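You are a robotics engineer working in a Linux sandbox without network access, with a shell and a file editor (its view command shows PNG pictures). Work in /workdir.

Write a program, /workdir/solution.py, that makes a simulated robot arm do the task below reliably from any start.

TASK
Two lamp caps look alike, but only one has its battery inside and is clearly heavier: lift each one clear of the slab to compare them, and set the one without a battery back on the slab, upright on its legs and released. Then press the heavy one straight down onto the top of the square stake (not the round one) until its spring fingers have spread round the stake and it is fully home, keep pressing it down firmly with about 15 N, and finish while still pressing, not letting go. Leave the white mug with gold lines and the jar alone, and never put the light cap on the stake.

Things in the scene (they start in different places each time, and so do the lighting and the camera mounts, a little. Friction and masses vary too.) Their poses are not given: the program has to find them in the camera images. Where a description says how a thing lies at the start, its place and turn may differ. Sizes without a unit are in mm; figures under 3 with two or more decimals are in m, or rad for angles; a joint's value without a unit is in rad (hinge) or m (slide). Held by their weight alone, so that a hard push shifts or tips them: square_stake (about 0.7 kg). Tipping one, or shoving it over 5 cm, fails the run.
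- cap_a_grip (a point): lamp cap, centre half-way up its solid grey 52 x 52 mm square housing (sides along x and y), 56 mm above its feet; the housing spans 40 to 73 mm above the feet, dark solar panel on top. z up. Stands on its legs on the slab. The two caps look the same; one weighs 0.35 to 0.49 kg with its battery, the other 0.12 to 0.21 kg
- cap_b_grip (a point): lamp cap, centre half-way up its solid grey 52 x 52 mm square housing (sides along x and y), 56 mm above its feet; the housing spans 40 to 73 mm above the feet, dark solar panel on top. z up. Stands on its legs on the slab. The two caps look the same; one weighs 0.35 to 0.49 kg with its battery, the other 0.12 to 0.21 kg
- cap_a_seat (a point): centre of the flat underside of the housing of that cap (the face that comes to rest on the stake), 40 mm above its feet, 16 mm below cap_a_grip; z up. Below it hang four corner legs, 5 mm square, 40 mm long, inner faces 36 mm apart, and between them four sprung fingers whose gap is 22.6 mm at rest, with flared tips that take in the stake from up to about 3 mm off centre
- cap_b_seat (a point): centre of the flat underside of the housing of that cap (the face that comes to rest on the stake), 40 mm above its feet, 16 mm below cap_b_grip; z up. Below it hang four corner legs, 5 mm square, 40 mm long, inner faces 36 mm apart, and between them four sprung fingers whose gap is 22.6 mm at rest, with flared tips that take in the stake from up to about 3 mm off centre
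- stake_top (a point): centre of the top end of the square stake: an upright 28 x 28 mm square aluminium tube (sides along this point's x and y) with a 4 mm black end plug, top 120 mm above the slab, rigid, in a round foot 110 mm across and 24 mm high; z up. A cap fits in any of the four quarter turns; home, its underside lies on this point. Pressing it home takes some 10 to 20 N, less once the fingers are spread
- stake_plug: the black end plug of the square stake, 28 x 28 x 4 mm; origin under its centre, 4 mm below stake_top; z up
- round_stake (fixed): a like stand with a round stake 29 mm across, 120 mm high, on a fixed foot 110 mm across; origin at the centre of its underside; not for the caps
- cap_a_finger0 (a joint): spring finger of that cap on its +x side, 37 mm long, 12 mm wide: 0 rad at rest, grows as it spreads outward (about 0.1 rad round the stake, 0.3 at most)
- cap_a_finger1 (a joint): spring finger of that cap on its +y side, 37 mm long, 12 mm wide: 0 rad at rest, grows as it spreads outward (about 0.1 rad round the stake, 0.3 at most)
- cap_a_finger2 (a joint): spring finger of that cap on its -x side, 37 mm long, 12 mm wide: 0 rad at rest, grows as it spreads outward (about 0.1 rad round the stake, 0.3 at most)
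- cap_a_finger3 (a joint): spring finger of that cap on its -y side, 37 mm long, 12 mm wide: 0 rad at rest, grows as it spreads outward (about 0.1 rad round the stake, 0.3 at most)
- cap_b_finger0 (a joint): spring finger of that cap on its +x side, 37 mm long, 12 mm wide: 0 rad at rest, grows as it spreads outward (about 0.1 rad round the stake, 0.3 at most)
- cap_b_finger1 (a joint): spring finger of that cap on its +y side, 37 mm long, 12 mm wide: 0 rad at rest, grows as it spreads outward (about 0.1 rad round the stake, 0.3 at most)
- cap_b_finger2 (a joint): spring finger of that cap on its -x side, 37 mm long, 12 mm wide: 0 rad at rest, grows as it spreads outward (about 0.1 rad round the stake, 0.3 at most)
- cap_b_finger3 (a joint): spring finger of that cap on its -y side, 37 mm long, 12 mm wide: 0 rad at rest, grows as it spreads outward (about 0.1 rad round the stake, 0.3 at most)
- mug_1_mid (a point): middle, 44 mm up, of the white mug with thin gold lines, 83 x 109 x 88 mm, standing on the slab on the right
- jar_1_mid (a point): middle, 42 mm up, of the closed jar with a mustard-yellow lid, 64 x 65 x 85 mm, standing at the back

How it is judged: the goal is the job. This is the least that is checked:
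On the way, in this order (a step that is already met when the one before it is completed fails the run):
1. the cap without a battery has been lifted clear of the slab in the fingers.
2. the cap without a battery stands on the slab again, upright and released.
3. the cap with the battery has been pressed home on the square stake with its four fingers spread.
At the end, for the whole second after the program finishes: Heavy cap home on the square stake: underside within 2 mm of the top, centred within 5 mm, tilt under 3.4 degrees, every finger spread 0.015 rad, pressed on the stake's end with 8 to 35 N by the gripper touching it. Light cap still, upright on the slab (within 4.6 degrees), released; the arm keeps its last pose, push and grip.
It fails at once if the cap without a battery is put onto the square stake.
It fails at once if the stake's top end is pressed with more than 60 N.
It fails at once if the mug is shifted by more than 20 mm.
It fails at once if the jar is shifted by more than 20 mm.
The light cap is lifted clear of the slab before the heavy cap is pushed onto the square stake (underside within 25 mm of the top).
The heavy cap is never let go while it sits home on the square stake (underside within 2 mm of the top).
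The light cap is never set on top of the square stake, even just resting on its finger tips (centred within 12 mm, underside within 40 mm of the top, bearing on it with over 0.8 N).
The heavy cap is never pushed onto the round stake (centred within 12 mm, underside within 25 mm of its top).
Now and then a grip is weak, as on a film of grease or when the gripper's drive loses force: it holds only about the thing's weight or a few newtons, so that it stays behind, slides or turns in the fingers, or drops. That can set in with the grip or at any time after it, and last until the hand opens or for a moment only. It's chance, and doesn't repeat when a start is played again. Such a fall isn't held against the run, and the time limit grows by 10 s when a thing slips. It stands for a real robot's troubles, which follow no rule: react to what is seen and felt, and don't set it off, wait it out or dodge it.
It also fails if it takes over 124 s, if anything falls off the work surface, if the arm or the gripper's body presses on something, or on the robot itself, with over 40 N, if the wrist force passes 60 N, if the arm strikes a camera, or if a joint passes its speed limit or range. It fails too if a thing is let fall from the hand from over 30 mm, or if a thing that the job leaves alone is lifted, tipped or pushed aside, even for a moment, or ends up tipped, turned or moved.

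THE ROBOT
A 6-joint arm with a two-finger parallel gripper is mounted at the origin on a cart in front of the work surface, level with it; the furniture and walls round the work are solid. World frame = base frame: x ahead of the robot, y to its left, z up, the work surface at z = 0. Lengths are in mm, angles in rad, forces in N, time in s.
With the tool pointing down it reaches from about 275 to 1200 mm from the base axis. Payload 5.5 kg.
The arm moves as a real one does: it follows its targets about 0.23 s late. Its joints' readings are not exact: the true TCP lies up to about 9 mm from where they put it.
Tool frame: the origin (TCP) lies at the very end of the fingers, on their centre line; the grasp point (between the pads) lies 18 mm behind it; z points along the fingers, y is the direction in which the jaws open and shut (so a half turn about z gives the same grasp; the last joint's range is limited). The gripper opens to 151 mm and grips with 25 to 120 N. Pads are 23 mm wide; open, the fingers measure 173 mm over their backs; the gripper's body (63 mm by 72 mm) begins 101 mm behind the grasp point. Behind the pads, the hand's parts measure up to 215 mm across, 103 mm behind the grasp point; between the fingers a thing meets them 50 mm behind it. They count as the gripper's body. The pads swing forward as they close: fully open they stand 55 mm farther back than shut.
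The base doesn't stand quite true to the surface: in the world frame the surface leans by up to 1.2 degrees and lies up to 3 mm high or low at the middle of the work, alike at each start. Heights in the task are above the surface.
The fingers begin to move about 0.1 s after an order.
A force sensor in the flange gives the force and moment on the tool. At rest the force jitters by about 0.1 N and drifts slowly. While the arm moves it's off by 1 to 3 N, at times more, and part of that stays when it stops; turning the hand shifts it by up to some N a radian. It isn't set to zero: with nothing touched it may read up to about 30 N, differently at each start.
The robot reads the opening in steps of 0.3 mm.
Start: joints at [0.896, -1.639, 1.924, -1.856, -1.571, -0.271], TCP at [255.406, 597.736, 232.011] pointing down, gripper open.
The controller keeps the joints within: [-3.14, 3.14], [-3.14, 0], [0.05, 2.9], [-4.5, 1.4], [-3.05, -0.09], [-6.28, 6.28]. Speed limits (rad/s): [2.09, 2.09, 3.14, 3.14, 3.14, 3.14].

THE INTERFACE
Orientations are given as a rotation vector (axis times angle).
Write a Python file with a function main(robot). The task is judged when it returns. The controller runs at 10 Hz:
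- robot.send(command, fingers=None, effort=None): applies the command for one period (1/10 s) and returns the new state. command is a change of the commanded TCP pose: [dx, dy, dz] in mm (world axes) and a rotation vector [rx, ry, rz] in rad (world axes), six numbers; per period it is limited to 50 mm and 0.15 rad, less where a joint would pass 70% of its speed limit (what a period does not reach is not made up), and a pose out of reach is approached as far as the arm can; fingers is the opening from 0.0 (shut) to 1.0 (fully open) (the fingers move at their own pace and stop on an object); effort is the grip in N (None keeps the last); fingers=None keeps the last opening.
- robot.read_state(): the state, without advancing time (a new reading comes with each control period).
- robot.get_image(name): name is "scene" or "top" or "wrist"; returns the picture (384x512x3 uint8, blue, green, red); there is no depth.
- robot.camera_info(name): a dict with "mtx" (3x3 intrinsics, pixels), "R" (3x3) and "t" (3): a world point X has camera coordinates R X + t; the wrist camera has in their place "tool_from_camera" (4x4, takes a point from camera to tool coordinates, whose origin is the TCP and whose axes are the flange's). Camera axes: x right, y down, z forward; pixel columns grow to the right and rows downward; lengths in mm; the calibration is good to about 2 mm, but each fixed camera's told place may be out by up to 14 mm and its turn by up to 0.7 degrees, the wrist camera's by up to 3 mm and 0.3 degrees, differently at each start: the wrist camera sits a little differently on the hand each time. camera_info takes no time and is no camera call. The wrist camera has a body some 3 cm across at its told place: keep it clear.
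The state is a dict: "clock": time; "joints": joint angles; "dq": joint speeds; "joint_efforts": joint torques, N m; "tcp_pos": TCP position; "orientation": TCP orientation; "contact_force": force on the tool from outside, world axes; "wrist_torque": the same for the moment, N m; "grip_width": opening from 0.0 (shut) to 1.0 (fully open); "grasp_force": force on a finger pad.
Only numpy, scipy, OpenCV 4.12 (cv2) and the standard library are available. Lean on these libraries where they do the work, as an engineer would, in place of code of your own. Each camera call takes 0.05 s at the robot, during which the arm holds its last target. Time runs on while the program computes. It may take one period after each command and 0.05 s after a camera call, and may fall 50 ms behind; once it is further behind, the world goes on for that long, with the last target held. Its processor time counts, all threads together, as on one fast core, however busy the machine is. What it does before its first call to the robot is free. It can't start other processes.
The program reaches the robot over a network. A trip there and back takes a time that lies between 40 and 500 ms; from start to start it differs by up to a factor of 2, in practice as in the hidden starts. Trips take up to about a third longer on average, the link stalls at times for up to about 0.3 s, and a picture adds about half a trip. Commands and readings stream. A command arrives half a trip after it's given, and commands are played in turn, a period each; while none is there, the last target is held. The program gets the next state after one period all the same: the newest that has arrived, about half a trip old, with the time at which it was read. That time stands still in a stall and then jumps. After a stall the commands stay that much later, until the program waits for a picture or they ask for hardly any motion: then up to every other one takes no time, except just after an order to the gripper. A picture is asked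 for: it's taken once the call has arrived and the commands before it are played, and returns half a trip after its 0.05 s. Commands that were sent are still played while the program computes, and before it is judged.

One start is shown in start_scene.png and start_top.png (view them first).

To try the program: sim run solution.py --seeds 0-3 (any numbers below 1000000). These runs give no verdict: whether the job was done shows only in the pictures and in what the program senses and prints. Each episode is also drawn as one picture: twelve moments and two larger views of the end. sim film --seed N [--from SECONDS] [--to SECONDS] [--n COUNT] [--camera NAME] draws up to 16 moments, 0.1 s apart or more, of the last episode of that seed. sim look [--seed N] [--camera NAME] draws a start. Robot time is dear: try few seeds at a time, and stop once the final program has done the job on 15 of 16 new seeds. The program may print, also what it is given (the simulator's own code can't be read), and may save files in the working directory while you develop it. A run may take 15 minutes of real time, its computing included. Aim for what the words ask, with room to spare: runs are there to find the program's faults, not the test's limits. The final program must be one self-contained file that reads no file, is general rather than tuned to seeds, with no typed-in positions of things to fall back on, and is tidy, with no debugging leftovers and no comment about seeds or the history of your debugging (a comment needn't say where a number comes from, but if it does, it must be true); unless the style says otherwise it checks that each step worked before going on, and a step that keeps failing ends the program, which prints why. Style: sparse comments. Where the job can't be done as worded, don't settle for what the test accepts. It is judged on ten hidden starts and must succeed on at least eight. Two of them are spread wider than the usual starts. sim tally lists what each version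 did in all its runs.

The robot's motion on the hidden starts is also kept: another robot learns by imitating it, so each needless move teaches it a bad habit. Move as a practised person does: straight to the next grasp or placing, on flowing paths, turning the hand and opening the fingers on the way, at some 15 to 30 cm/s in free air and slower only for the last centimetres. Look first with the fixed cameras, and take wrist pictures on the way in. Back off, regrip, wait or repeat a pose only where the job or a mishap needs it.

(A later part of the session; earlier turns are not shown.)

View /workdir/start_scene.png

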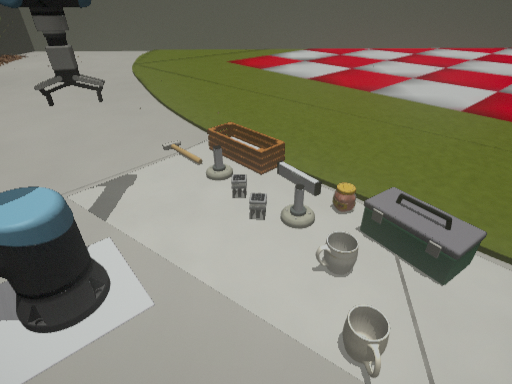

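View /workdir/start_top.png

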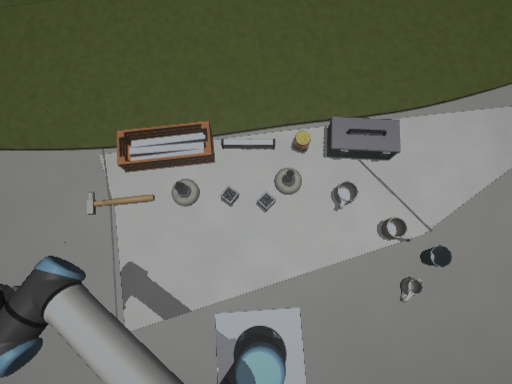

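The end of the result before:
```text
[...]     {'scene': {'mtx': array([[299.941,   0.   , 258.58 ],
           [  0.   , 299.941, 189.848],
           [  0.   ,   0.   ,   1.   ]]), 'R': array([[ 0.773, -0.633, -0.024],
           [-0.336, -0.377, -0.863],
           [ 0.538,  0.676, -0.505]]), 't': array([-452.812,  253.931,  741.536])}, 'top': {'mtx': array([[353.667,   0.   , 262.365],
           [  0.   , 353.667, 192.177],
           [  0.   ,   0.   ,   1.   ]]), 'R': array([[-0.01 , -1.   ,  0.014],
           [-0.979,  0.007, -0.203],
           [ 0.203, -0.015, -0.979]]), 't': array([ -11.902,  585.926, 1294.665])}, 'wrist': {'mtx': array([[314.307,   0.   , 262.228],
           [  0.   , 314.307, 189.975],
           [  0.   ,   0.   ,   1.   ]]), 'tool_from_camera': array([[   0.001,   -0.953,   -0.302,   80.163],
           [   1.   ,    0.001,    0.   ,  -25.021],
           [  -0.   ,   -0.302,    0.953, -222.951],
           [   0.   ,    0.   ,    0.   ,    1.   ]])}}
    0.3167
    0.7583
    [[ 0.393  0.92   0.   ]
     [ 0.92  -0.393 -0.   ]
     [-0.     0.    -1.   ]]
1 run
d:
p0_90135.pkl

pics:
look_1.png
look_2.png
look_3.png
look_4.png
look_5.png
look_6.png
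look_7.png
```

```bash
cd /workdir; for s in 0 1 2 3 4 5; do sim look --seed $s --camera scene >/dev/null; done; python3 -c "
import cv2,numpy as np
ims=[cv2.resize(cv2.imread(f'pics/look_{i}.png')[130:270,140:360],None,fx=3.5,fy=3.5,interpolation=cv2.INTER_CUBIC) for i in range(1,7)]
cv2.imwrite('m.png',np.vstack([np.hstack(ims[0:2]),np.hstack(ims[2:4]),np.hstack(ims[4:6])]))
ims=[cv2.resize(cv2.imread(f'pics/look_{i}.png')[130:270,140:360],None,fx=3.5,fy=3.5,interpolation=cv2.INTER_CUBIC) for i in range(8,14)]
cv2.imwrite('m2.png',np.vstack([np.hstack(ims[0:2]),np.hstack(ims[2:4]),np.hstack(ims[4:6])]))
"
```

View /workdir/m.png

View /workdir/m2.png

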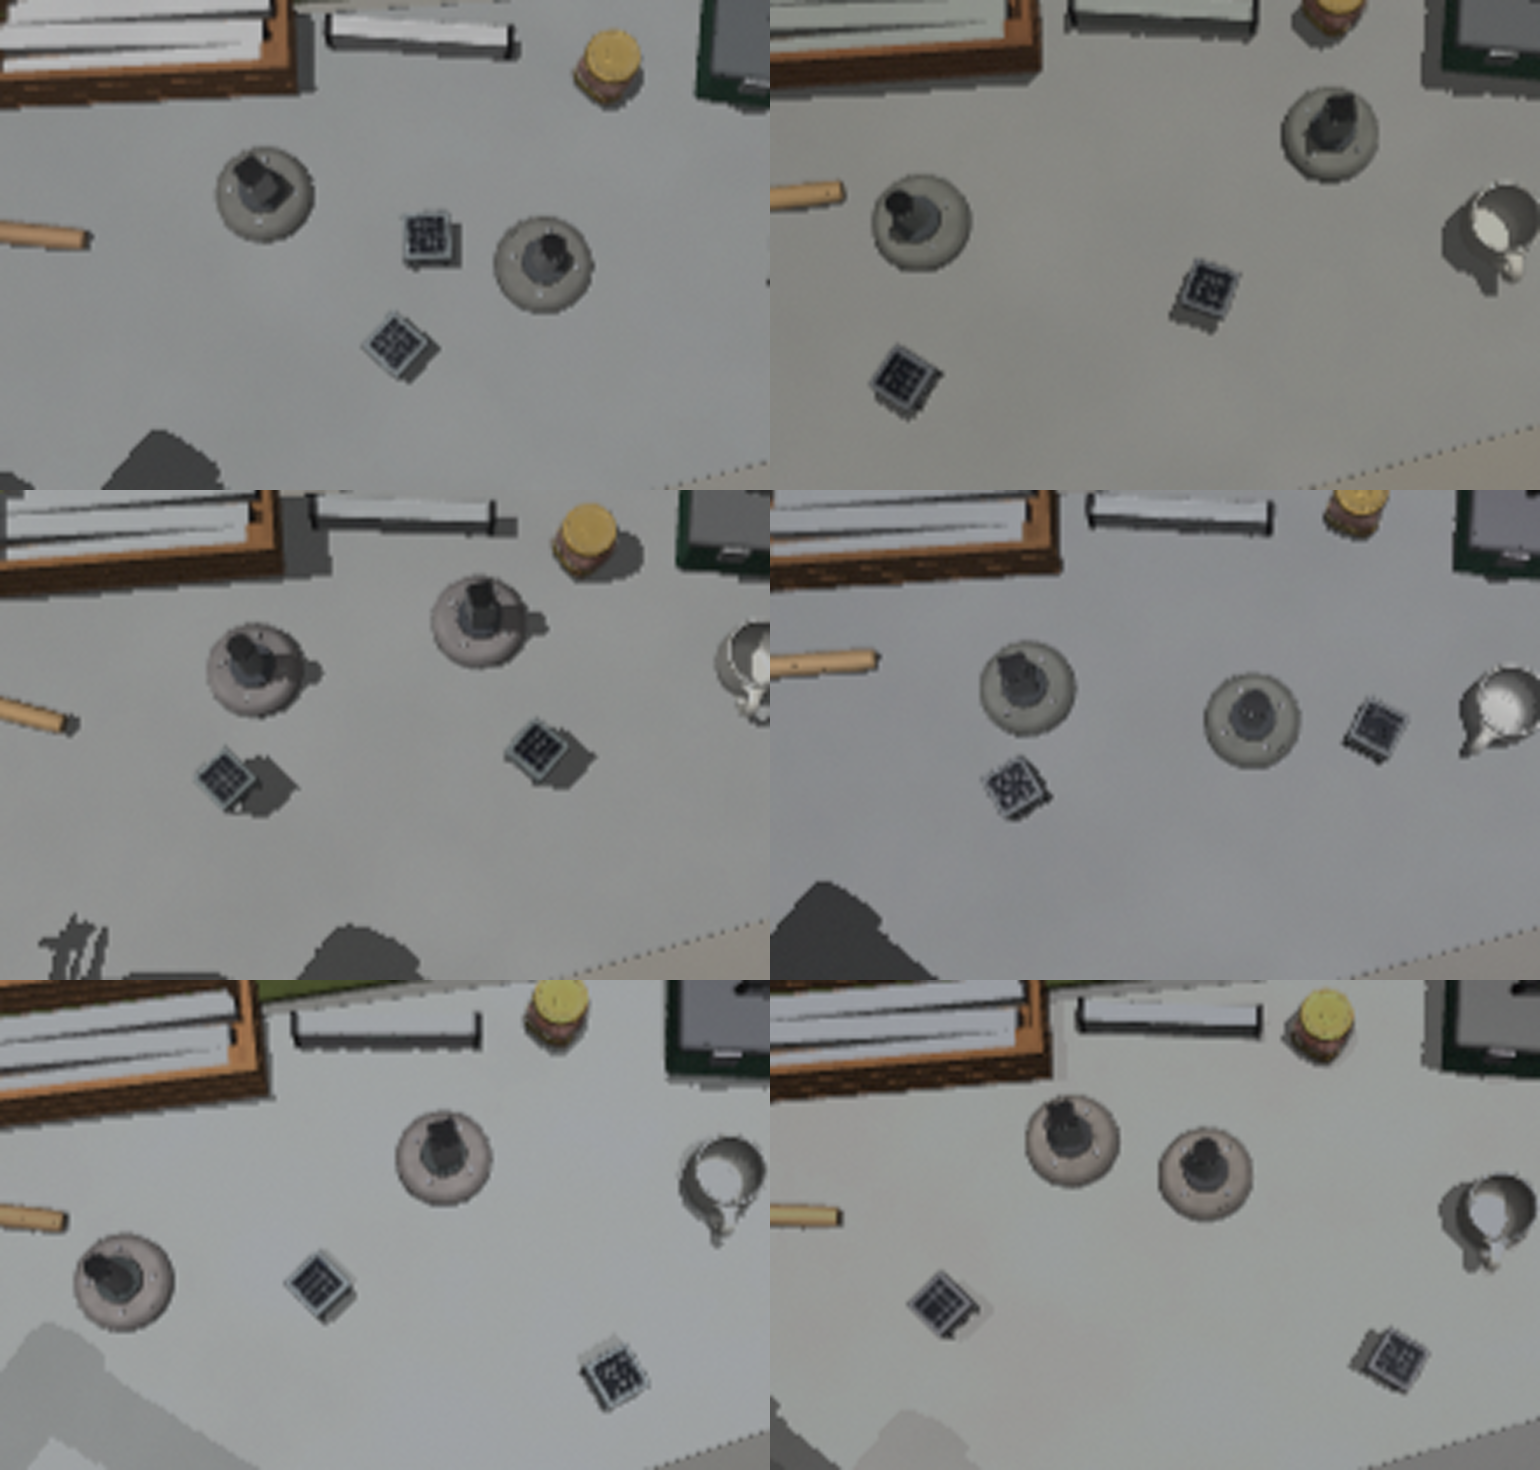

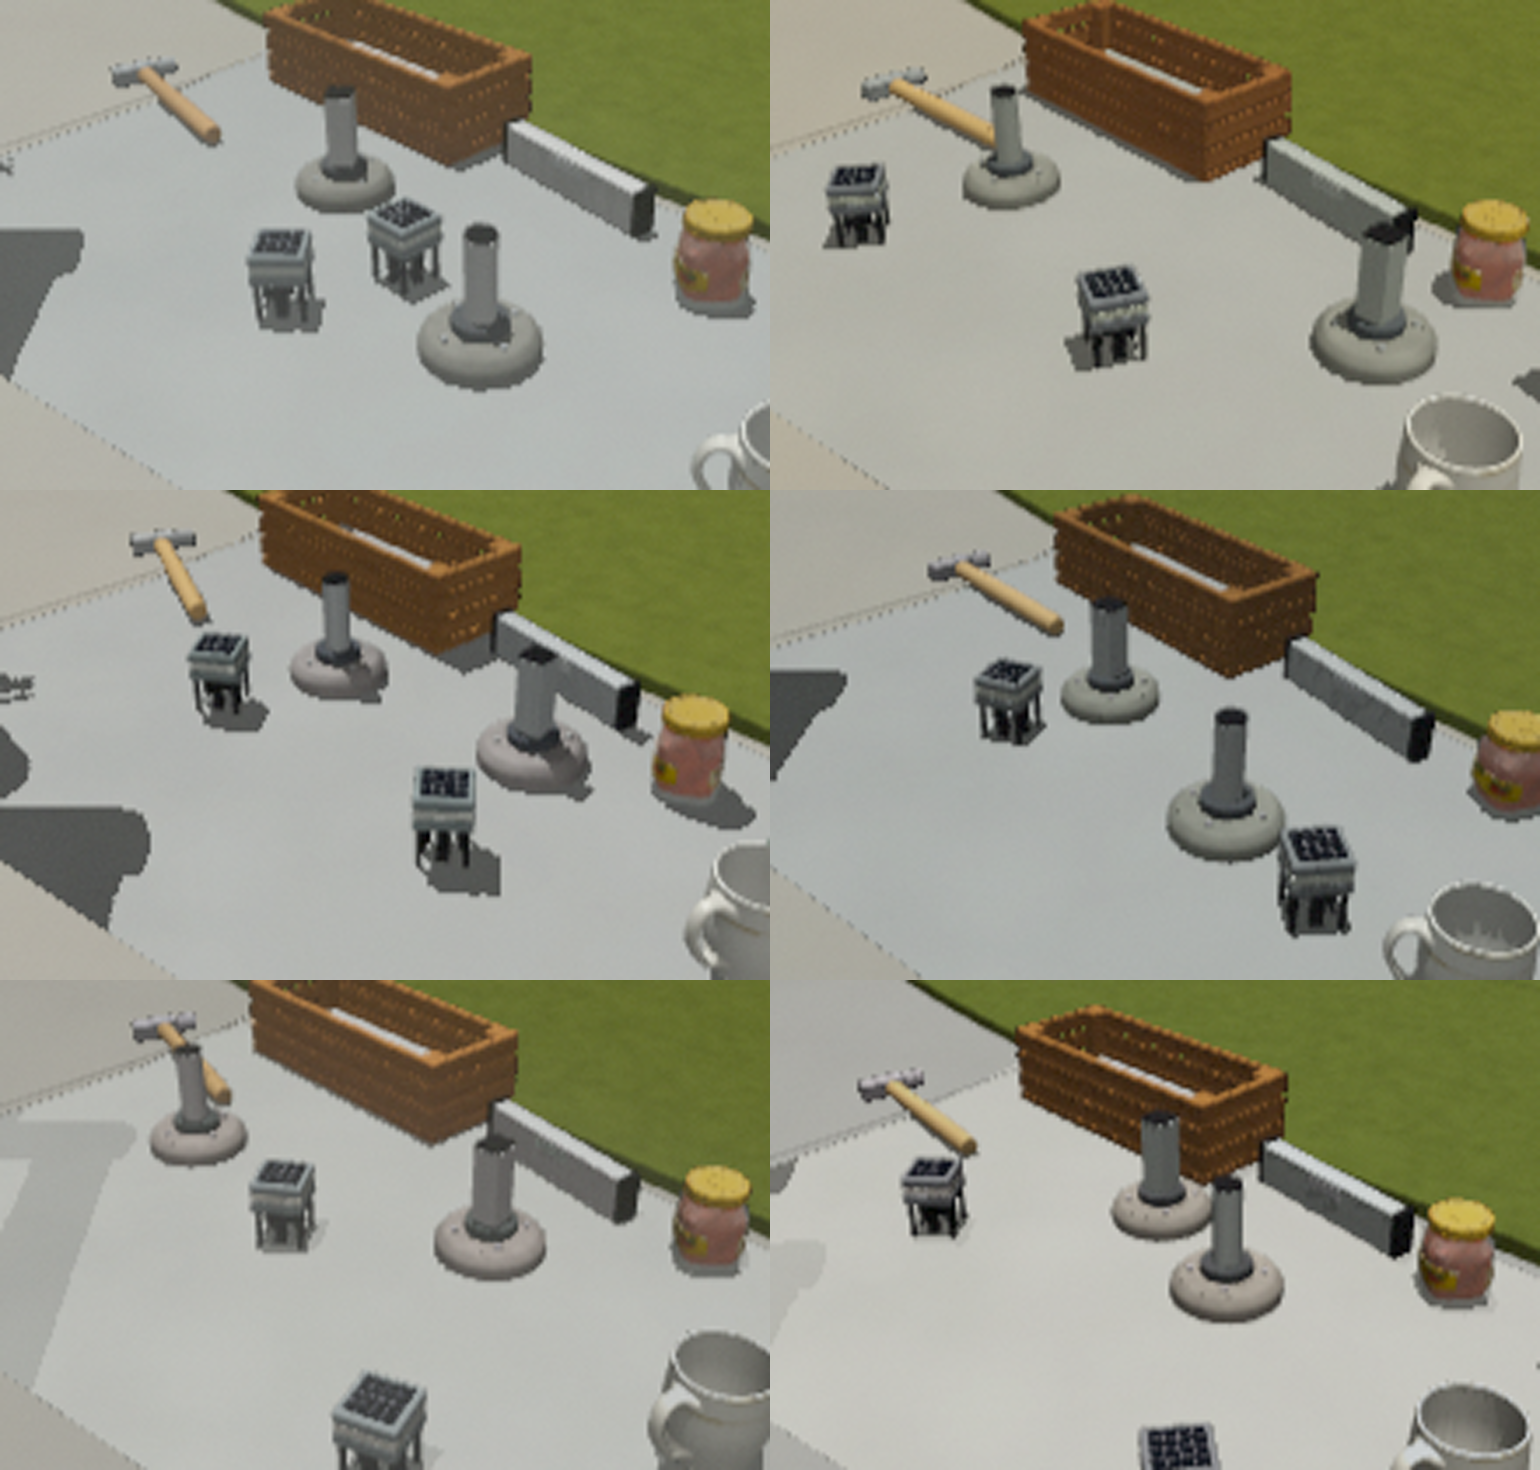

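```bash
cd /workdir; mkdir -p tops; time (for s in $(seq 0 47); do f=$(sim look --seed $s --camera top | awk '{print $2}'); mv $f tops/$s.png; done); rm pics/look*
cat > top.py <<'E'
import numpy as np, cv2
def plane_view(img, K, R, t, origin, ax_u, ax_v, size):
    H = K @ np.column_stack([R @ ax_u, R @ ax_v, R @ origin + t])
    return cv2.warpPerspective(img, H, size, flags=cv2.INTER_LINEAR | cv2.WARP_INVERSE_MAP, borderMode=cv2.BORDER_REPLICATE)
X0,Y0,ST=250.,-550.,2.
def ground(img,cam,z):
    return plane_view(img,cam['mtx'],cam['R'],cam['t'],np.array([X0,Y0,z]),np.array([ST,0,0]),np.array([0,ST,0]),(330,550))
def peaks(S,n,r):
    S=S.copy();out=[]
    for _ in range(n):
        v,u=np.unravel_index(np.argmax(S),S.shape);out.append((u,v,S[v,u]));cv2.circle(S,(int(u),int(v)),r,-9,-1)
    return out
def caps(img,cam):
    g=np.log(ground(img,cam,73).astype(np.float32).max(2)+10)
    u,v=np.meshgrid(*[np.arange(-20,21)*ST]*2)
    yaws=np.radians(np.arange(0,90,7.5));S=[]
    for a in yaws:
        p,q=u*np.cos(a)+v*np.sin(a),-u*np.sin(a)+v*np.cos(a)
        d=np.maximum(abs(p),abs(q))
        T=np.interp(d,[19,23,25,29],[0,.7,.7,1]).astype(np.float32)
        S.append(cv2.matchTemplate(g,T,cv2.TM_CCOEFF_NORMED))
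    S=np.array(S)
    return [(X0+(u+20)*ST,Y0+(v+20)*ST,yaws[S[:,v,u].argmax()],s) for u,v,s in peaks(S.max(0),6,25)]
def stands(img,cam):
    g=np.log(ground(img,cam,12).astype(np.float32).mean(2)+10)
    g=cv2.GaussianBlur(g,(0,0),1)
    gx,gy=cv2.Sobel(g,-1,1,0),cv2.Sobel(g,-1,0,1)
    m=np.hypot(gx,gy)+.15
    u,v=np.meshgrid(*[np.arange(-32,33)*ST]*2);r=np.hypot(u,v)+1e-6
    w=np.exp(-.5*((r-55)/2)**2);w/=w.sum()
    S=cv2.filter2D(gx/m,-1,w*u/r)+cv2.filter2D(gy/m,-1,w*v/r)
    return [(X0+u*ST,Y0+v*ST,s) for u,v,s in peaks(S,4,40)]
if __name__=='__main__':
    import pickle,glob,time
    cam=pickle.load(open(glob.glob('d/p0*')[0],'rb'))['cam']['top']
    for s in range(48):
        im=cv2.imread(f'tops/{s}.png');t=time.time();c=caps(im,cam);b=stands(im,cam)
        print(s,' '.join('(%d,%d %.2f)'%(k[0],k[1],k[3]) for k in c[:4]),'|',' '.join('(%d,%d %.2f)'%k for k in b[:3]),'%.2f'%(time.time()-t))
E
python3 top.py
```

```text
0 (540,-146 0.81) (442,12 0.78) (560,-18 0.74) (622,164 0.70) | (626,170 0.78) (542,-146 0.75) (266,452 0.41) 0.20
1 (414,300 0.84) (806,-150 0.83) (508,-26 0.82) (590,298 0.78) | (594,298 0.71) (694,-168 0.70) (452,-540 0.50) 0.18
2 (540,-134 0.75) (642,178 0.73) (754,-232 0.73) (696,-76 0.72) | (642,180 0.77) (698,-76 0.74) (794,-218 0.52) 0.14
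3 (576,-74 0.87) (618,176 0.84) (554,-204 0.81) (494,176 0.75) | (622,178 0.79) (582,-76 0.78) (346,390 0.41) 0.17
4 (392,-212 0.86) (492,104 0.85) (642,-32 0.84) (502,322 0.82) | (504,324 0.79) (644,-34 0.77) (610,-356 0.54) 0.17
5 (622,-22 0.90) (468,256 0.84) (664,130 0.83) (408,-224 0.77) | (666,128 0.82) (626,-24 0.81) (570,-348 0.53) 0.16
6 (626,-8 0.85) (592,202 0.84) (472,-6 0.83) (782,-154 0.80) | (598,204 0.70) (632,-8 0.69) (562,-362 0.53) 0.15
7 (542,-44 0.91) (608,266 0.85) (538,160 0.80) (414,-168 0.80) | (548,-44 0.67) (610,268 0.61) (660,-346 0.54) 0.15
8 (524,4 0.90) (628,208 0.83) (424,254 0.78) (624,-220 0.76) | (528,2 0.81) (626,210 0.81) (624,-388 0.54) 0.15
9 (598,72 0.82) (694,-42 0.76) (566,-392 0.74) (476,-4 0.72) | (706,-42 0.82) (606,74 0.81) (548,-384 0.56) 0.13
10 (582,196 0.89) (454,-54 0.84) (586,-90 0.78) (448,-510 0.73) | (586,-94 0.82) (680,116 0.82) (624,-382 0.46) 0.17
11 (392,-182 0.86) (368,250 0.78) (538,74 0.74) (712,-334 0.73) | (542,74 0.75) (510,-306 0.69) (710,408 0.39) 0.15
12 (650,76 0.85) (382,284 0.84) (704,-50 0.82) (496,-80 0.78) | (650,76 0.78) (708,-52 0.77) (620,-364 0.54) 0.15
13 (478,-18 0.90) (550,184 0.82) (626,-216 0.80) (706,34 0.73) | (704,32 0.74) (632,-220 0.71) (616,-360 0.49) 0.18
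14 (518,178 0.91) (530,-2 0.88) (574,-230 0.84) (570,282 0.77) | (562,278 0.63) (424,-528 0.53) (564,-382 0.52) 0.18
15 (436,168 0.89) (640,86 0.87) (594,-278 0.79) (426,-170 0.78) | (644,84 0.73) (598,-284 0.69) (534,-420 0.46) 0.18
16 (650,-70 0.84) (596,236 0.83) (766,-192 0.77) (586,104 0.74) | (598,236 0.77) (658,-72 0.73) (422,-540 0.54) 0.18
17 (628,-78 0.84) (508,-108 0.79) (716,54 0.75) (756,166 0.70) | (724,54 0.74) (636,-80 0.71) (622,-428 0.47) 0.14
18 (586,-150 0.89) (610,2 0.84) (662,190 0.78) (450,198 0.76) | (660,190 0.80) (610,0 0.80) (810,168 0.41) 0.16
19 (466,-44 0.90) (544,130 0.90) (670,-108 0.79) (670,128 0.71) | (666,-112 0.83) (668,128 0.82) (580,-368 0.46) 0.14
20 (512,64 0.80) (446,-228 0.77) (586,284 0.74) (524,124 0.70) | (652,-246 0.66) (576,262 0.59) (552,-318 0.55) 0.16
21 (612,80 0.82) (738,-128 0.79) (526,180 0.77) (638,-110 0.77) | (618,78 0.76) (642,-114 0.75) (782,208 0.39) 0.17
22 (434,-148 0.92) (676,64 0.85) (526,-252 0.83) (536,150 0.78) | (678,64 0.84) (528,-254 0.83) (554,-398 0.46) 0.17
23 (488,-116 0.90) (608,220 0.86) (426,-488 0.75) (656,-92 0.74) | (656,-92 0.60) (708,88 0.53) (574,-368 0.46) 0.16
24 (600,-66 0.89) (606,102 0.85) (788,-184 0.79) (504,-168 0.75) | (606,-68 0.61) (612,102 0.61) (574,-378 0.53) 0.18
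25 (482,-88 0.85) (510,160 0.84) (588,-158 0.77) (738,-310 0.69) | (594,-160 0.56) (614,298 0.45) (482,-128 0.37) 0.17
26 (430,-194 0.90) (526,212 0.82) (706,-138 0.77) (666,270 0.77) | (666,272 0.76) (700,-138 0.75) (464,366 0.41) 0.16
27 (478,30 0.84) (676,124 0.81) (782,-136 0.79) (596,-230 0.79) | (680,124 0.80) (600,-234 0.80) (580,-384 0.52) 0.15
28 (542,104 0.85) (766,-126 0.82) (668,14 0.78) (464,322 0.71) | (674,12 0.72) (548,106 0.71) (466,-540 0.52) 0.15
29 (454,206 0.90) (538,-102 0.89) (608,92 0.80) (686,-56 0.79) | (682,-56 0.80) (608,92 0.80) (536,-442 0.51) 0.16
30 (574,-42 0.76) (492,-116 0.74) (506,178 0.74) (740,-326 0.67) | (578,-44 0.77) (644,114 0.76) (424,-540 0.53) 0.17
31 (762,-132 0.83) (614,86 0.79) (678,-240 0.76) (528,-124 0.72) | (622,84 0.81) (690,-248 0.77) (636,-398 0.57) 0.15
32 (510,220 0.85) (624,116 0.81) (512,-158 0.80) (712,-128 0.79) | (624,114 0.81) (712,-130 0.79) (578,-386 0.56) 0.15
33 (382,-184 0.88) (504,60 0.87) (614,-184 0.74) (476,398 0.73) | (698,42 0.75) (612,-188 0.75) (478,-420 0.47) 0.12
34 (576,-206 0.85) (428,226 0.81) (628,198 0.81) (790,-166 0.79) | (634,198 0.75) (582,-210 0.70) (570,-410 0.53) 0.13
35 (438,-280 0.92) (596,172 0.79) (590,-122 0.79) (472,68 0.78) | (598,176 0.79) (592,-118 0.78) (366,474 0.46) 0.16
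36 (518,76 0.80) (660,-110 0.78) (566,-174 0.76) (716,-200 0.73) | (656,234 0.80) (664,-112 0.79) (524,-420 0.55) 0.18
37 (562,94 0.89) (524,-164 0.86) (688,-112 0.83) (544,268 0.72) | (564,96 0.76) (692,-114 0.75) (628,-402 0.42) 0.18
38 (382,-282 0.90) (562,-110 0.90) (654,76 0.79) (546,106 0.73) | (658,78 0.75) (566,-110 0.73) (506,-432 0.44) 0.17
39 (462,-158 0.93) (576,102 0.88) (596,-132 0.82) (478,202 0.78) | (578,104 0.79) (594,-136 0.76) (622,-424 0.45) 0.17
40 (528,-266 0.84) (622,62 0.83) (464,-116 0.82) (684,-360 0.69) | (528,-268 0.69) (626,64 0.68) (326,332 0.50) 0.17
41 (536,214 0.82) (514,-54 0.80) (584,-190 0.79) (392,250 0.77) | (584,-192 0.80) (540,216 0.80) (558,-414 0.40) 0.17
42 (744,-166 0.75) (634,234 0.75) (620,-220 0.75) (512,-388 0.70) | (624,-222 0.70) (640,236 0.69) (492,-382 0.55) 0.17
43 (504,-18 0.90) (666,-242 0.82) (658,178 0.81) (470,-252 0.79) | (658,178 0.77) (670,-246 0.74) (608,-378 0.54) 0.17
44 (516,96 0.85) (460,-178 0.84) (628,-60 0.75) (610,196 0.73) | (614,196 0.76) (630,-62 0.74) (738,196 0.46) 0.17
45 (508,164 0.85) (510,-6 0.82) (728,-316 0.72) (568,-172 0.66) | (570,-174 0.73) (608,78 0.67) (540,-410 0.50) 0.16
46 (606,112 0.87) (694,-100 0.83) (514,-142 0.77) (612,224 0.76) | (614,224 0.76) (692,-102 0.72) (610,-376 0.59) 0.17
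47 (552,-146 0.83) (460,168 0.77) (662,224 0.75) (694,-216 0.72) | (656,222 0.77) (694,-218 0.73) (572,-342 0.48) 0.14

real	3m47.297s
user	0m3.221s
sys	0m1.352s
```

```bash
cd /workdir; python3 -c "
import cv2,numpy as np
ims=[cv2.resize(cv2.imread(f'tops/{i}.png')[110:280,130:400],None,fx=2,fy=2,interpolation=cv2.INTER_CUBIC) for i in (14,20,23,25,31,42,45,28,9,36,40,47)]
cv2.imwrite('m.png',np.vstack([np.hstack(ims[i:i+3]) for i in (0,3,6,9)]))
"
```

View /workdir/m.png

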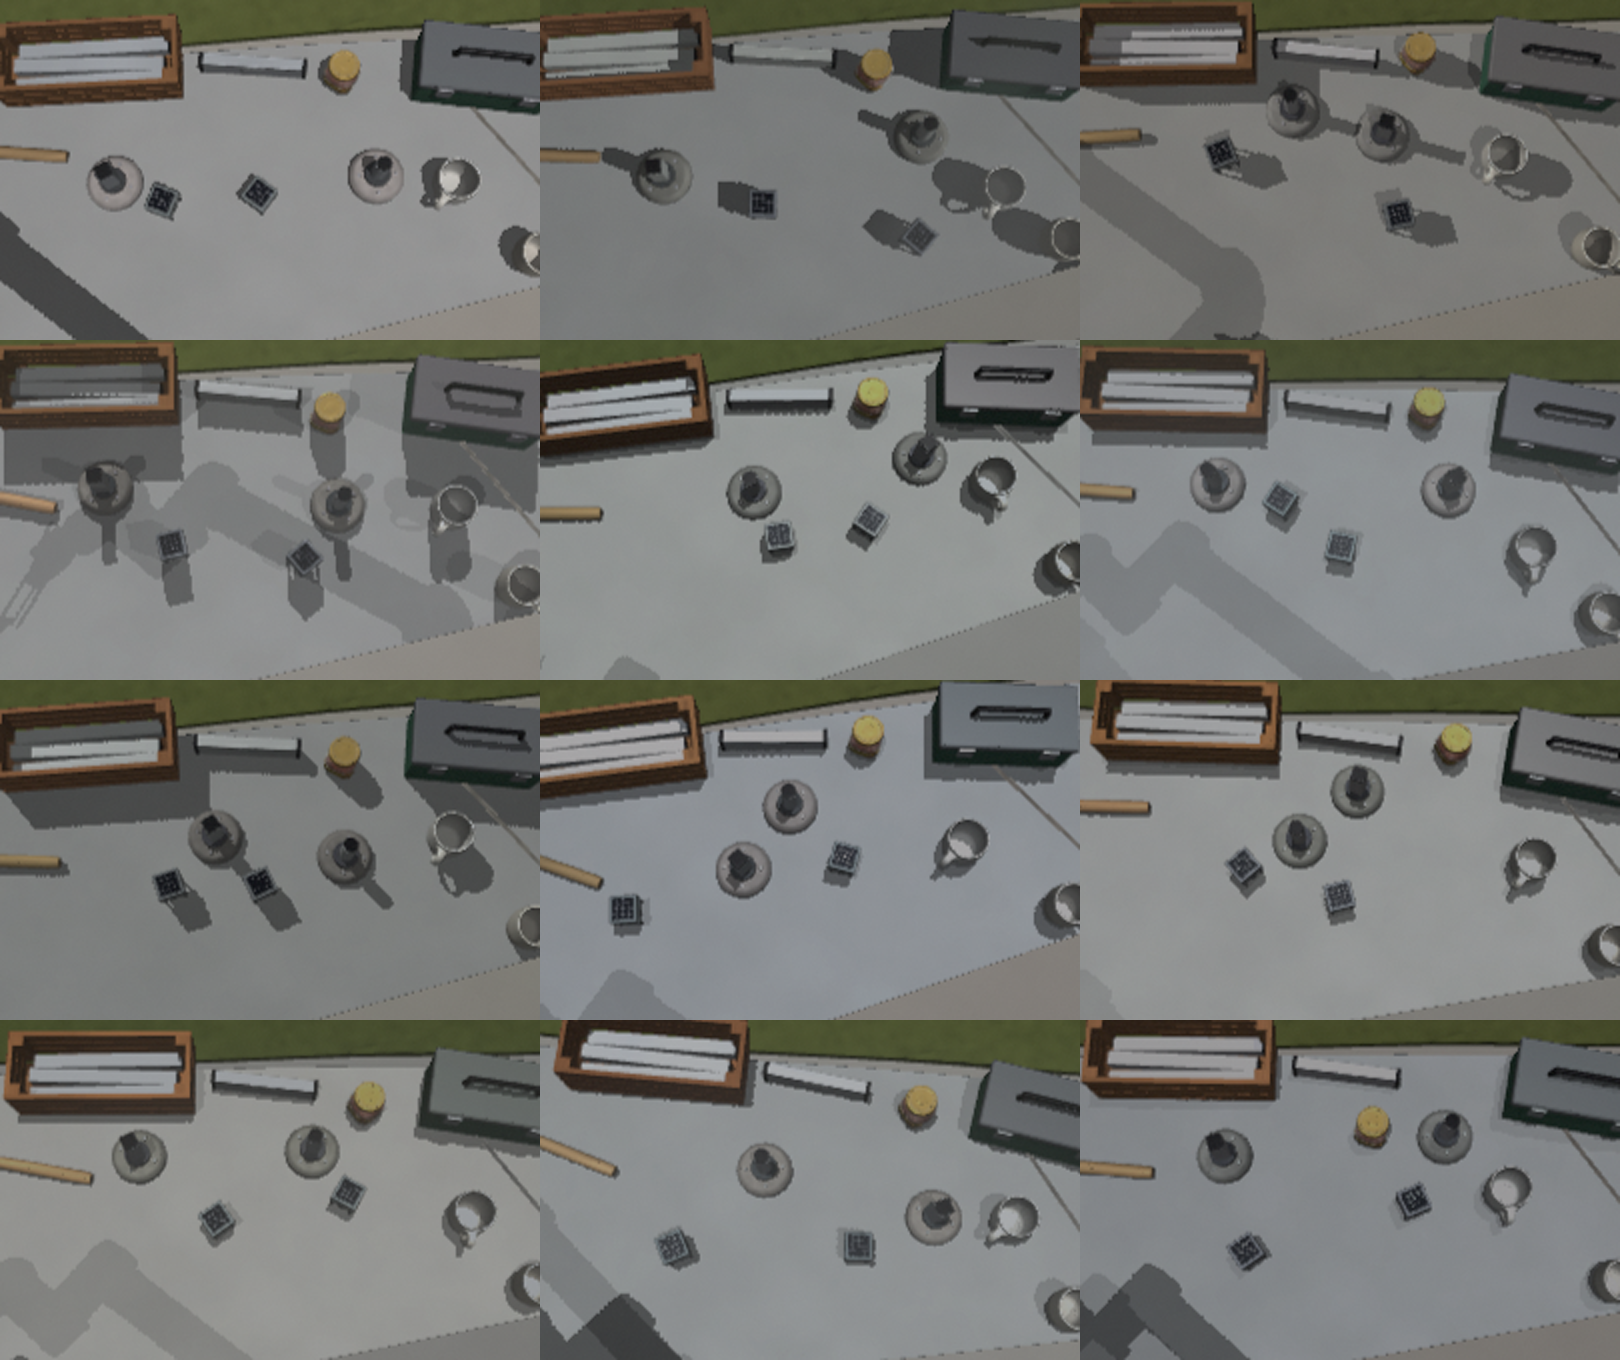

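```bash
cd /workdir; cat > top.py <<'E'
import numpy as np, cv2
def plane_view(img, K, R, t, origin, ax_u, ax_v, size):
    H = K @ np.column_stack([R @ ax_u, R @ ax_v, R @ origin + t])
    return cv2.warpPerspective(img, H, size, flags=cv2.INTER_LINEAR | cv2.WARP_INVERSE_MAP, borderMode=cv2.BORDER_REPLICATE)
X0,Y0,ST=230.,-550.,2.5
def ground(img,cam,z):
    return plane_view(img,cam['mtx'],cam['R'],cam['t'],np.array([X0,Y0,z]),np.array([ST,0,0]),np.array([0,ST,0]),(270,440))
def peaks(S,n,r):
    S=S.copy();out=[]
    for _ in range(n):
        v,u=np.unravel_index(np.argmax(S),S.shape);out.append((u,v,S[v,u]));cv2.circle(S,(int(u),int(v)),r,-9,-1)
    return out
u,v=np.meshgrid(*[np.arange(-26,27)*ST]*2);r=np.hypot(u,v)+1e-6
def mean(im,a,b):
    k=((r>=a)&(r<b)).astype(np.float32);return cv2.filter2D(im,-1,k/k.sum())
def find(img,cam):
    f=img.astype(np.float32)
    g=np.log(f.mean(2)+10)
    tint=np.clip(((f.max(2)-f.min(2))/(f.max(2)+15)-.2)*5,0,1)*(f.argmax(2)>0).astype(np.float32)
    foot=cv2.GaussianBlur(ground(g,cam,12),(0,0),.8)
    gx,gy=cv2.Sobel(foot,-1,1,0),cv2.Sobel(foot,-1,0,1)
    m=np.hypot(gx,gy)+.1
    w=np.exp(-.5*((r-54)/2)**2);w/=w.sum()
    ring=cv2.filter2D(gx/m,-1,w*u/r)+cv2.filter2D(gy/m,-1,w*v/r)
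    collar=mean(foot,32,46)-mean(foot,0,20)
    plug=mean(foot,32,46)-mean(ground(g,cam,120),0,11)
    S=ring+np.minimum(collar,.3)+np.minimum(plug,.4)-2*mean(ground(tint,cam,12),0,50)
    st=[(X0+a*ST,Y0+b*ST,s) for a,b,s in peaks(S,3,40)]
    lid=ground(g,cam,73)
    # speckle: bright lines between dark cells
    fine=np.minimum(abs(g-cv2.medianBlur(g,3)),.12)/.12
    fine=mean(ground(fine,cam,73),0,21)
    yaws=np.radians(np.arange(0,90,7.5));C=[]
    pad=cv2.copyMakeBorder(lid,14,14,14,14,cv2.BORDER_REPLICATE)
    for a in yaws:
        d=np.maximum(abs(u*np.cos(a)+v*np.sin(a)),abs(v*np.cos(a)-u*np.sin(a)))[12:-12,12:-12]
        C.append(cv2.matchTemplate(pad,np.interp(d,[19,23,25,29],[0,.8,.8,1]).astype(np.float32),cv2.TM_CCOEFF_NORMED))
    C=np.array(C)
    S=C.max(0)+np.minimum(fine,.5)*1.5-2*mean(ground(tint,cam,73),0,36)
    for x,y,_ in st[:2]: cv2.circle(S,(int((x-X0)/ST),int((y-Y0)/ST)),26,-9,-1)
    return [(X0+a*ST,Y0+b*ST,C[:,b,a].max(),fine[b,a],s) for a,b,s in peaks(S,3,22)],st
if __name__=='__main__':
    import pickle,glob,time
    cam=pickle.load(open(glob.glob('d/p0*')[0],'rb'))['cam']['top']
    for s in range(48):
        im=cv2.imread(f'tops/{s}.png');t=time.time();c,b=find(im,cam)
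        print(s,' '.join('(%d,%d %.2f %.2f %.2f)'%k for k in c[:4]),'|',' '.join('(%d,%d %.2f)'%k for k in b[:3]),'%.2f'%(time.time()-t))
E
python3 top.py
```

```text
0 (450,22 0.76 0.68 1.51) (565,-15 0.71 0.67 1.46) (345,460 0.46 0.34 0.98) | (625,170 1.47) (542,-145 1.45) (555,-2 1.00) 0.29
1 (415,300 0.85 0.63 1.60) (507,-25 0.82 0.67 1.57) (837,-510 0.63 0.30 1.08) | (592,297 1.36) (692,-167 1.36) (495,-35 1.00) 0.27
2 (540,-132 0.81 0.66 1.56) (510,205 0.67 0.57 1.42) (795,-97 0.65 0.25 1.02) | (642,180 1.48) (697,-75 1.43) (497,195 1.08) 0.29
3 (495,175 0.67 0.67 1.42) (552,-200 0.72 0.45 1.39) (825,-532 0.57 0.33 1.07) | (622,177 1.51) (582,-77 1.49) (485,187 0.93) 0.28
4 (492,105 0.86 0.61 1.61) (392,-212 0.86 0.59 1.61) (727,-512 0.52 0.38 1.04) | (502,322 1.45) (642,-35 1.44) (375,-207 0.94) 0.28
5 (470,260 0.81 0.49 1.55) (407,-225 0.75 0.59 1.50) (725,-515 0.53 0.40 1.10) | (665,127 1.56) (625,-25 1.53) (392,-227 0.99) 0.32
6 (470,-7 0.82 0.46 1.51) (482,145 0.76 0.49 1.50) (807,-517 0.64 0.25 1.02) | (632,-7 1.38) (597,202 1.38) (490,135 0.92) 0.29
7 (540,162 0.80 0.59 1.55) (415,-170 0.79 0.62 1.54) (757,-297 0.68 0.36 1.20) | (547,-42 1.27) (610,267 1.22) (397,-172 0.97) 0.28
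8 (627,-220 0.73 0.74 1.48) (425,252 0.72 0.63 1.47) (850,-412 0.53 0.37 1.10) | (527,2 1.54) (627,210 1.52) (617,-232 1.00) 0.30
9 (487,-5 0.71 0.60 1.46) (547,177 0.65 0.60 1.40) (785,-440 0.64 0.35 1.17) | (705,-42 1.54) (605,72 1.53) (475,-17 0.94) 0.35
10 (455,-62 0.81 0.53 1.56) (585,200 0.85 0.41 1.46) (820,-485 0.59 0.30 1.04) | (587,-92 1.53) (680,117 1.40) (457,-40 0.89) 0.28
11 (392,-182 0.89 0.63 1.64) (367,252 0.80 0.68 1.55) (770,-550 0.57 0.42 1.20) | (542,75 1.47) (510,-305 1.33) (372,-185 1.00) 0.31
12 (382,287 0.83 0.54 1.58) (495,-80 0.73 0.69 1.48) (795,-510 0.61 0.32 1.08) | (707,-50 1.49) (650,77 1.49) (490,-92 0.91) 0.31
13 (480,-17 0.89 0.55 1.64) (552,185 0.81 0.62 1.56) (850,-425 0.64 0.25 1.02) | (705,32 1.42) (632,-220 1.37) (480,-2 0.93) 0.27
14 (520,180 0.90 0.68 1.65) (530,-2 0.87 0.65 1.62) (795,-527 0.59 0.40 1.19) | (562,277 1.24) (572,-235 1.10) (530,17 0.96) 0.28
15 (435,170 0.86 0.45 1.54) (427,-170 0.73 0.54 1.48) (782,-540 0.54 0.30 0.99) | (642,82 1.39) (597,-282 1.32) (417,-175 0.91) 0.27
16 (540,-155 0.73 0.60 1.48) (585,102 0.68 0.64 1.43) (797,-525 0.63 0.38 1.19) | (597,235 1.46) (657,-72 1.44) (592,90 1.03) 0.26
17 (510,-107 0.80 0.49 1.53) (627,120 0.69 0.51 1.44) (842,-415 0.65 0.24 1.01) | (725,55 1.38) (637,-80 1.35) (612,107 0.91) 0.28
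18 (587,-150 0.87 0.63 1.62) (447,207 0.70 0.59 1.45) (777,-550 0.54 0.38 1.11) | (660,190 1.55) (610,0 1.54) (460,190 0.94) 0.23
19 (545,130 0.88 0.50 1.63) (467,-45 0.87 0.53 1.62) (802,-507 0.61 0.28 1.03) | (667,-112 1.57) (667,130 1.48) (465,-62 0.91) 0.29
20 (512,65 0.84 0.68 1.59) (447,-227 0.79 0.38 1.37) (785,-82 0.59 0.23 0.94) | (652,-245 1.35) (582,277 1.14) (787,-82 0.89) 0.30
21 (500,-95 0.76 0.46 1.45) (522,182 0.69 0.49 1.43) (692,-510 0.53 0.38 1.08) | (642,-112 1.48) (617,77 1.48) (485,-92 0.97) 0.26
22 (435,-150 0.92 0.70 1.67) (540,160 0.74 0.64 1.49) (687,-515 0.50 0.38 1.03) | (677,65 1.56) (527,-255 1.55) (547,142 0.95) 0.29
23 (490,-117 0.90 0.63 1.65) (610,220 0.86 0.63 1.61) (795,-502 0.60 0.34 1.12) | (657,-92 1.26) (707,87 1.19) (617,207 1.01) 0.24
24 (520,200 0.64 0.65 1.39) (500,-167 0.68 0.44 1.33) (832,-430 0.66 0.39 1.25) | (605,-67 1.21) (612,100 1.20) (515,212 0.99) 0.26
25 (510,160 0.87 0.52 1.62) (482,-87 0.85 0.38 1.41) (707,-512 0.56 0.22 0.89) | (592,-160 1.28) (632,300 1.03) (495,167 0.97) 0.29
26 (430,-195 0.88 0.56 1.63) (525,215 0.81 0.57 1.56) (780,-520 0.59 0.28 1.01) | (700,-137 1.46) (665,272 1.45) (515,222 0.97) 0.25
27 (480,30 0.84 0.65 1.59) (542,240 0.78 0.63 1.53) (805,-497 0.63 0.35 1.16) | (600,-235 1.51) (680,125 1.50) (470,17 1.00) 0.25
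28 (465,322 0.71 0.73 1.46) (562,-90 0.65 0.61 1.40) (845,-480 0.62 0.40 1.23) | (547,105 1.38) (675,12 1.38) (565,-77 1.02) 0.31
29 (455,207 0.87 0.73 1.62) (537,-102 0.86 0.75 1.61) (682,-550 0.49 0.37 1.00) | (607,92 1.53) (682,-55 1.52) (450,192 0.94) 0.26
30 (507,180 0.79 0.59 1.54) (492,-117 0.79 0.51 1.54) (820,-415 0.64 0.33 1.13) | (580,-45 1.49) (645,115 1.41) (477,-105 1.04) 0.27
31 (502,35 0.63 0.51 1.38) (540,-132 0.60 0.49 1.34) (847,-380 0.64 0.43 1.29) | (622,85 1.53) (690,-247 1.38) (515,22 1.01) 0.29
32 (512,220 0.85 0.62 1.60) (515,-160 0.79 0.63 1.54) (745,-510 0.55 0.45 1.19) | (622,115 1.53) (712,-130 1.49) (497,-165 0.96) 0.28
33 (382,-185 0.88 0.66 1.63) (505,60 0.87 0.69 1.62) (780,72 0.52 0.30 0.98) | (612,-187 1.46) (697,42 1.45) (492,72 1.14) 0.29
34 (430,227 0.77 0.51 1.52) (465,-125 0.76 0.64 1.51) (840,-517 0.66 0.19 0.95) | (632,197 1.43) (582,-210 1.36) (415,230 1.00) 0.28
35 (472,70 0.78 0.52 1.53) (440,-277 0.87 0.44 1.53) (787,-90 0.56 0.29 1.00) | (597,175 1.49) (592,-120 1.45) (460,72 0.93) 0.29
36 (520,77 0.79 0.55 1.54) (570,-175 0.77 0.53 1.52) (487,-377 0.64 0.23 0.99) | (655,232 1.51) (662,-110 1.48) (517,60 0.99) 0.30
37 (525,-165 0.85 0.60 1.60) (550,280 0.73 0.59 1.48) (332,465 0.60 0.28 1.03) | (565,97 1.44) (692,-115 1.42) (537,277 0.95) 0.29
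38 (382,-282 0.89 0.49 1.63) (550,107 0.73 0.57 1.48) (735,547 0.48 0.37 1.04) | (657,77 1.43) (565,-110 1.38) (537,115 1.01) 0.28
39 (462,-157 0.92 0.66 1.67) (480,205 0.79 0.66 1.54) (832,-550 0.57 0.34 1.08) | (577,102 1.50) (595,-135 1.44) (467,200 0.94) 0.28
40 (465,-115 0.81 0.50 1.55) (460,217 0.60 0.56 1.35) (402,497 0.56 0.35 1.08) | (627,62 1.35) (527,-267 1.31) (460,-102 1.02) 0.29
41 (525,-52 0.74 0.61 1.49) (392,252 0.71 0.52 1.46) (780,-515 0.65 0.19 0.93) | (540,217 1.54) (585,-192 1.54) (400,242 0.91) 0.31
42 (502,-7 0.68 0.49 1.42) (582,102 0.59 0.50 1.34) (752,-522 0.64 0.27 1.05) | (625,-222 1.40) (640,237 1.36) (592,95 1.03) 0.29
43 (505,-20 0.88 0.59 1.63) (470,-252 0.72 0.61 1.47) (825,-520 0.62 0.34 1.12) | (657,177 1.45) (670,-245 1.41) (462,-247 0.96) 0.30
44 (517,97 0.87 0.67 1.62) (460,-177 0.86 0.72 1.61) (815,-550 0.55 0.41 1.16) | (612,195 1.46) (630,-60 1.46) (507,115 1.05) 0.30
45 (510,165 0.86 0.65 1.61) (510,-5 0.85 0.60 1.60) (807,-395 0.57 0.30 1.02) | (570,-175 1.47) (610,77 1.43) (500,152 0.94) 0.26
46 (607,112 0.87 0.75 1.62) (515,-142 0.76 0.57 1.51) (757,-330 0.66 0.29 1.03) | (615,222 1.38) (692,-102 1.37) (502,-132 1.03) 0.27
47 (555,-145 0.80 0.59 1.55) (462,170 0.75 0.63 1.50) (805,-447 0.62 0.26 1.01) | (657,222 1.47) (692,-217 1.36) (542,-157 1.01) 0.27
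```

```bash
cd /workdir; (sed '/^if __name__/,$d' top.py; cat <<'E'
import pickle
from scipy.spatial.transform import Rotation as Rot
def down(yaw): return Rot.from_euler('z',yaw)*Rot.from_euler('x',np.pi)
class A:
    def __init__(s,r):
        s.r=r;s.s=r.read_state();s.p=s.s['tcp_pos'].copy();s.R=Rot.from_rotvec(s.s['orientation']);s.log=[];s.pics=[];s.tag=''
    def step(s,p,R,f=None,e=None):
        s.s=s.r.send(np.r_[p-s.p,(R*s.R.inv()).as_rotvec()],f,e);s.p=np.array(p,float);s.R=R
        s.log.append(dict(s.s,cmd=s.p.copy(),tag=s.tag))
    def go(s,p,yaw,v=200,f=None):
        p=np.array(p,float);p0=s.p;R0=s.R;w=(down(yaw)*R0.inv()).as_rotvec()
        n=int(np.ceil(15*max(np.linalg.norm(p-p0)/v,np.linalg.norm(w)/1.2,.3)))
        for i in range(1,n+1):
            t=i/n;t=t*t*(3-2*t);s.step(p0+(p-p0)*t,Rot.from_rotvec(w*t)*R0,f)
    def wait(s,n,f=None,e=None):
        for _ in range(n):s.step(s.p,s.R,f,e)
    def pic(s):
        a=s.r.read_state();im=s.r.get_image('wrist');s.s=s.r.read_state();s.pics.append((im,s.s,s.tag));print(s.tag,a['clock'],s.s['clock'],s.s['tcp_pos']-s.p,s.s['grip_width'])
def main(robot):
    np.set_printoptions(precision=2,suppress=True)
    cam={n:robot.camera_info(n) for n in('scene','top','wrist')}
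    top=robot.get_image('top');c,st=find(top,cam['top']);print(c,st)
    a=A(robot)
    for k,(x,y,*_) in enumerate(c[:2]):
        g=np.log(ground(top,cam['top'],73).astype(np.float32).mean(2)+10)
        best=[]
        for yaw in np.radians(np.arange(-45,45,3)):
            d=np.maximum(abs(u*np.cos(yaw)+v*np.sin(yaw)),abs(v*np.cos(yaw)-u*np.sin(yaw)))[12:-12,12:-12]
            i,j=int((y-Y0)/ST),int((x-X0)/ST)
            best.append((cv2.matchTemplate(g[i-16:i+17,j-16:j+17],np.interp(d,[19,23,25,29],[0,.8,.8,1]).astype(np.float32),cv2.TM_CCOEFF_NORMED).max(),yaw))
        yaw=max(best)[1]
        a.tag='hover';a.go([x,y,170],yaw,f=.62);a.pic();a.wait(4);a.pic()
        a.tag='low';a.go([x,y,100],yaw);a.wait(4);a.pic()
        a.tag='down';a.go([x,y,40],yaw);a.wait(8);a.pic()
        a.tag='close';a.wait(14,0.,60);a.pic()
        a.tag='lift';a.go([x,y,65],yaw,60);a.wait(12);a.pic()
        if k==0:
            a.tag='set';a.go([x,y,41],yaw,60);a.wait(8);a.tag='open';a.wait(12,.62)
            a.tag='up';a.go([x,y,170],yaw);a.wait(5)
    a.tag='up';a.go([x,y,190],yaw);a.wait(8)
    for X,Y,_ in st[:2]:
        for dx in(-70,-45):
            a.tag='stake';a.go([X+dx*np.cos(yaw),Y+dx*np.sin(yaw),190],yaw);a.wait(6);a.pic()
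    pickle.dump(dict(cam=cam,top=top,log=a.log,pics=a.pics),open('d/p1_%d.pkl'%c[0][0],'wb'))
E
) > p1.py; sim run p1.py --seeds 0; ls d
```

```text
seed 0: ran (40.13 s)
  peaks (forces smoothed over 0.04 s; joint_speed as a share of its limit): {'wrist_N': 14.15, 'joint_speed': 0.33}
  printed:
    [(np.float64(450.0), np.float64(22.5), np.float32(0.7596363), np.float32(0.6673314), np.float32(1.5096363)), (np.float64(565.0), np.float64(-15.0), np.float32(0.70424014), np.float32(0.6508277), np.float32(1.4542401)), (np.float64(345.0), np.float64(460.0), np.float32(0.4629855), np.float32(0.3390744), np.float32(0.9715971))] [(np.float64(625.0), np.float64(170.0), np.float32(1.4736315)), (np.float64(542.5), np.float64(-145.0), np.float32(1.4482794)), (np.float64(555.0), np.float64(-2.5), np.float32(0.9860678))]
    hover 4.9167 5.3583 [-0.48  1.45  0.16] 0.6208488063660479
    hover 5.7583 6.1917 [0.   0.   0.01] 0.6208488063660479
    low 7.1917 7.6417 [-0.01  0.    0.23] 0.6208488063660479
    down 8.9417 9.3833 [-0.01  0.    0.01] 0.6208488063660479
    close 10.7833 11.225 [ 0.16 -0.06  0.12] 0.3440848806366048
    lift 13.1333 13.5833 [-0.06  0.03 -0.06] 0.3422148541114059
    hover 18.8833 19.3333 [-3.58  1.14  0.12] 0.6208488063660479
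    hover 19.725 20.175 [-0.    0.    0.01] 0.6208488063660479
    low 21.1667 21.6167 [-0.01  0.    0.23] 0.6208488063660479
    down 22.9083 23.3583 [0.   0.   0.01] 0.6208488063660479
    close 24.75 25.2083 [ 0.69 -0.26  0.62] 0.3440848806366048
    lift 26.9167 27.6583 [-0.41  0.14 -0.38] 0.3440848806366048
    stake 31.4583 31.95 [-0.39 -0.06 -0.46] 0.3440848806366048
    stake 33.05 33.4833 [-0.41  0.   -0.46] 0.3440848806366048
    stake 36.6833 37.1417 [-0.29  0.25 -0.43] 0.3440848806366048
    stake 38.2333 38.7 [-0.32  0.22 -0.44] 0.3440848806366048
seed 0 drawn, picture: /workdir/pics/film_2_0.png
1 run
p0_90135.pkl
p1_450.pkl
```

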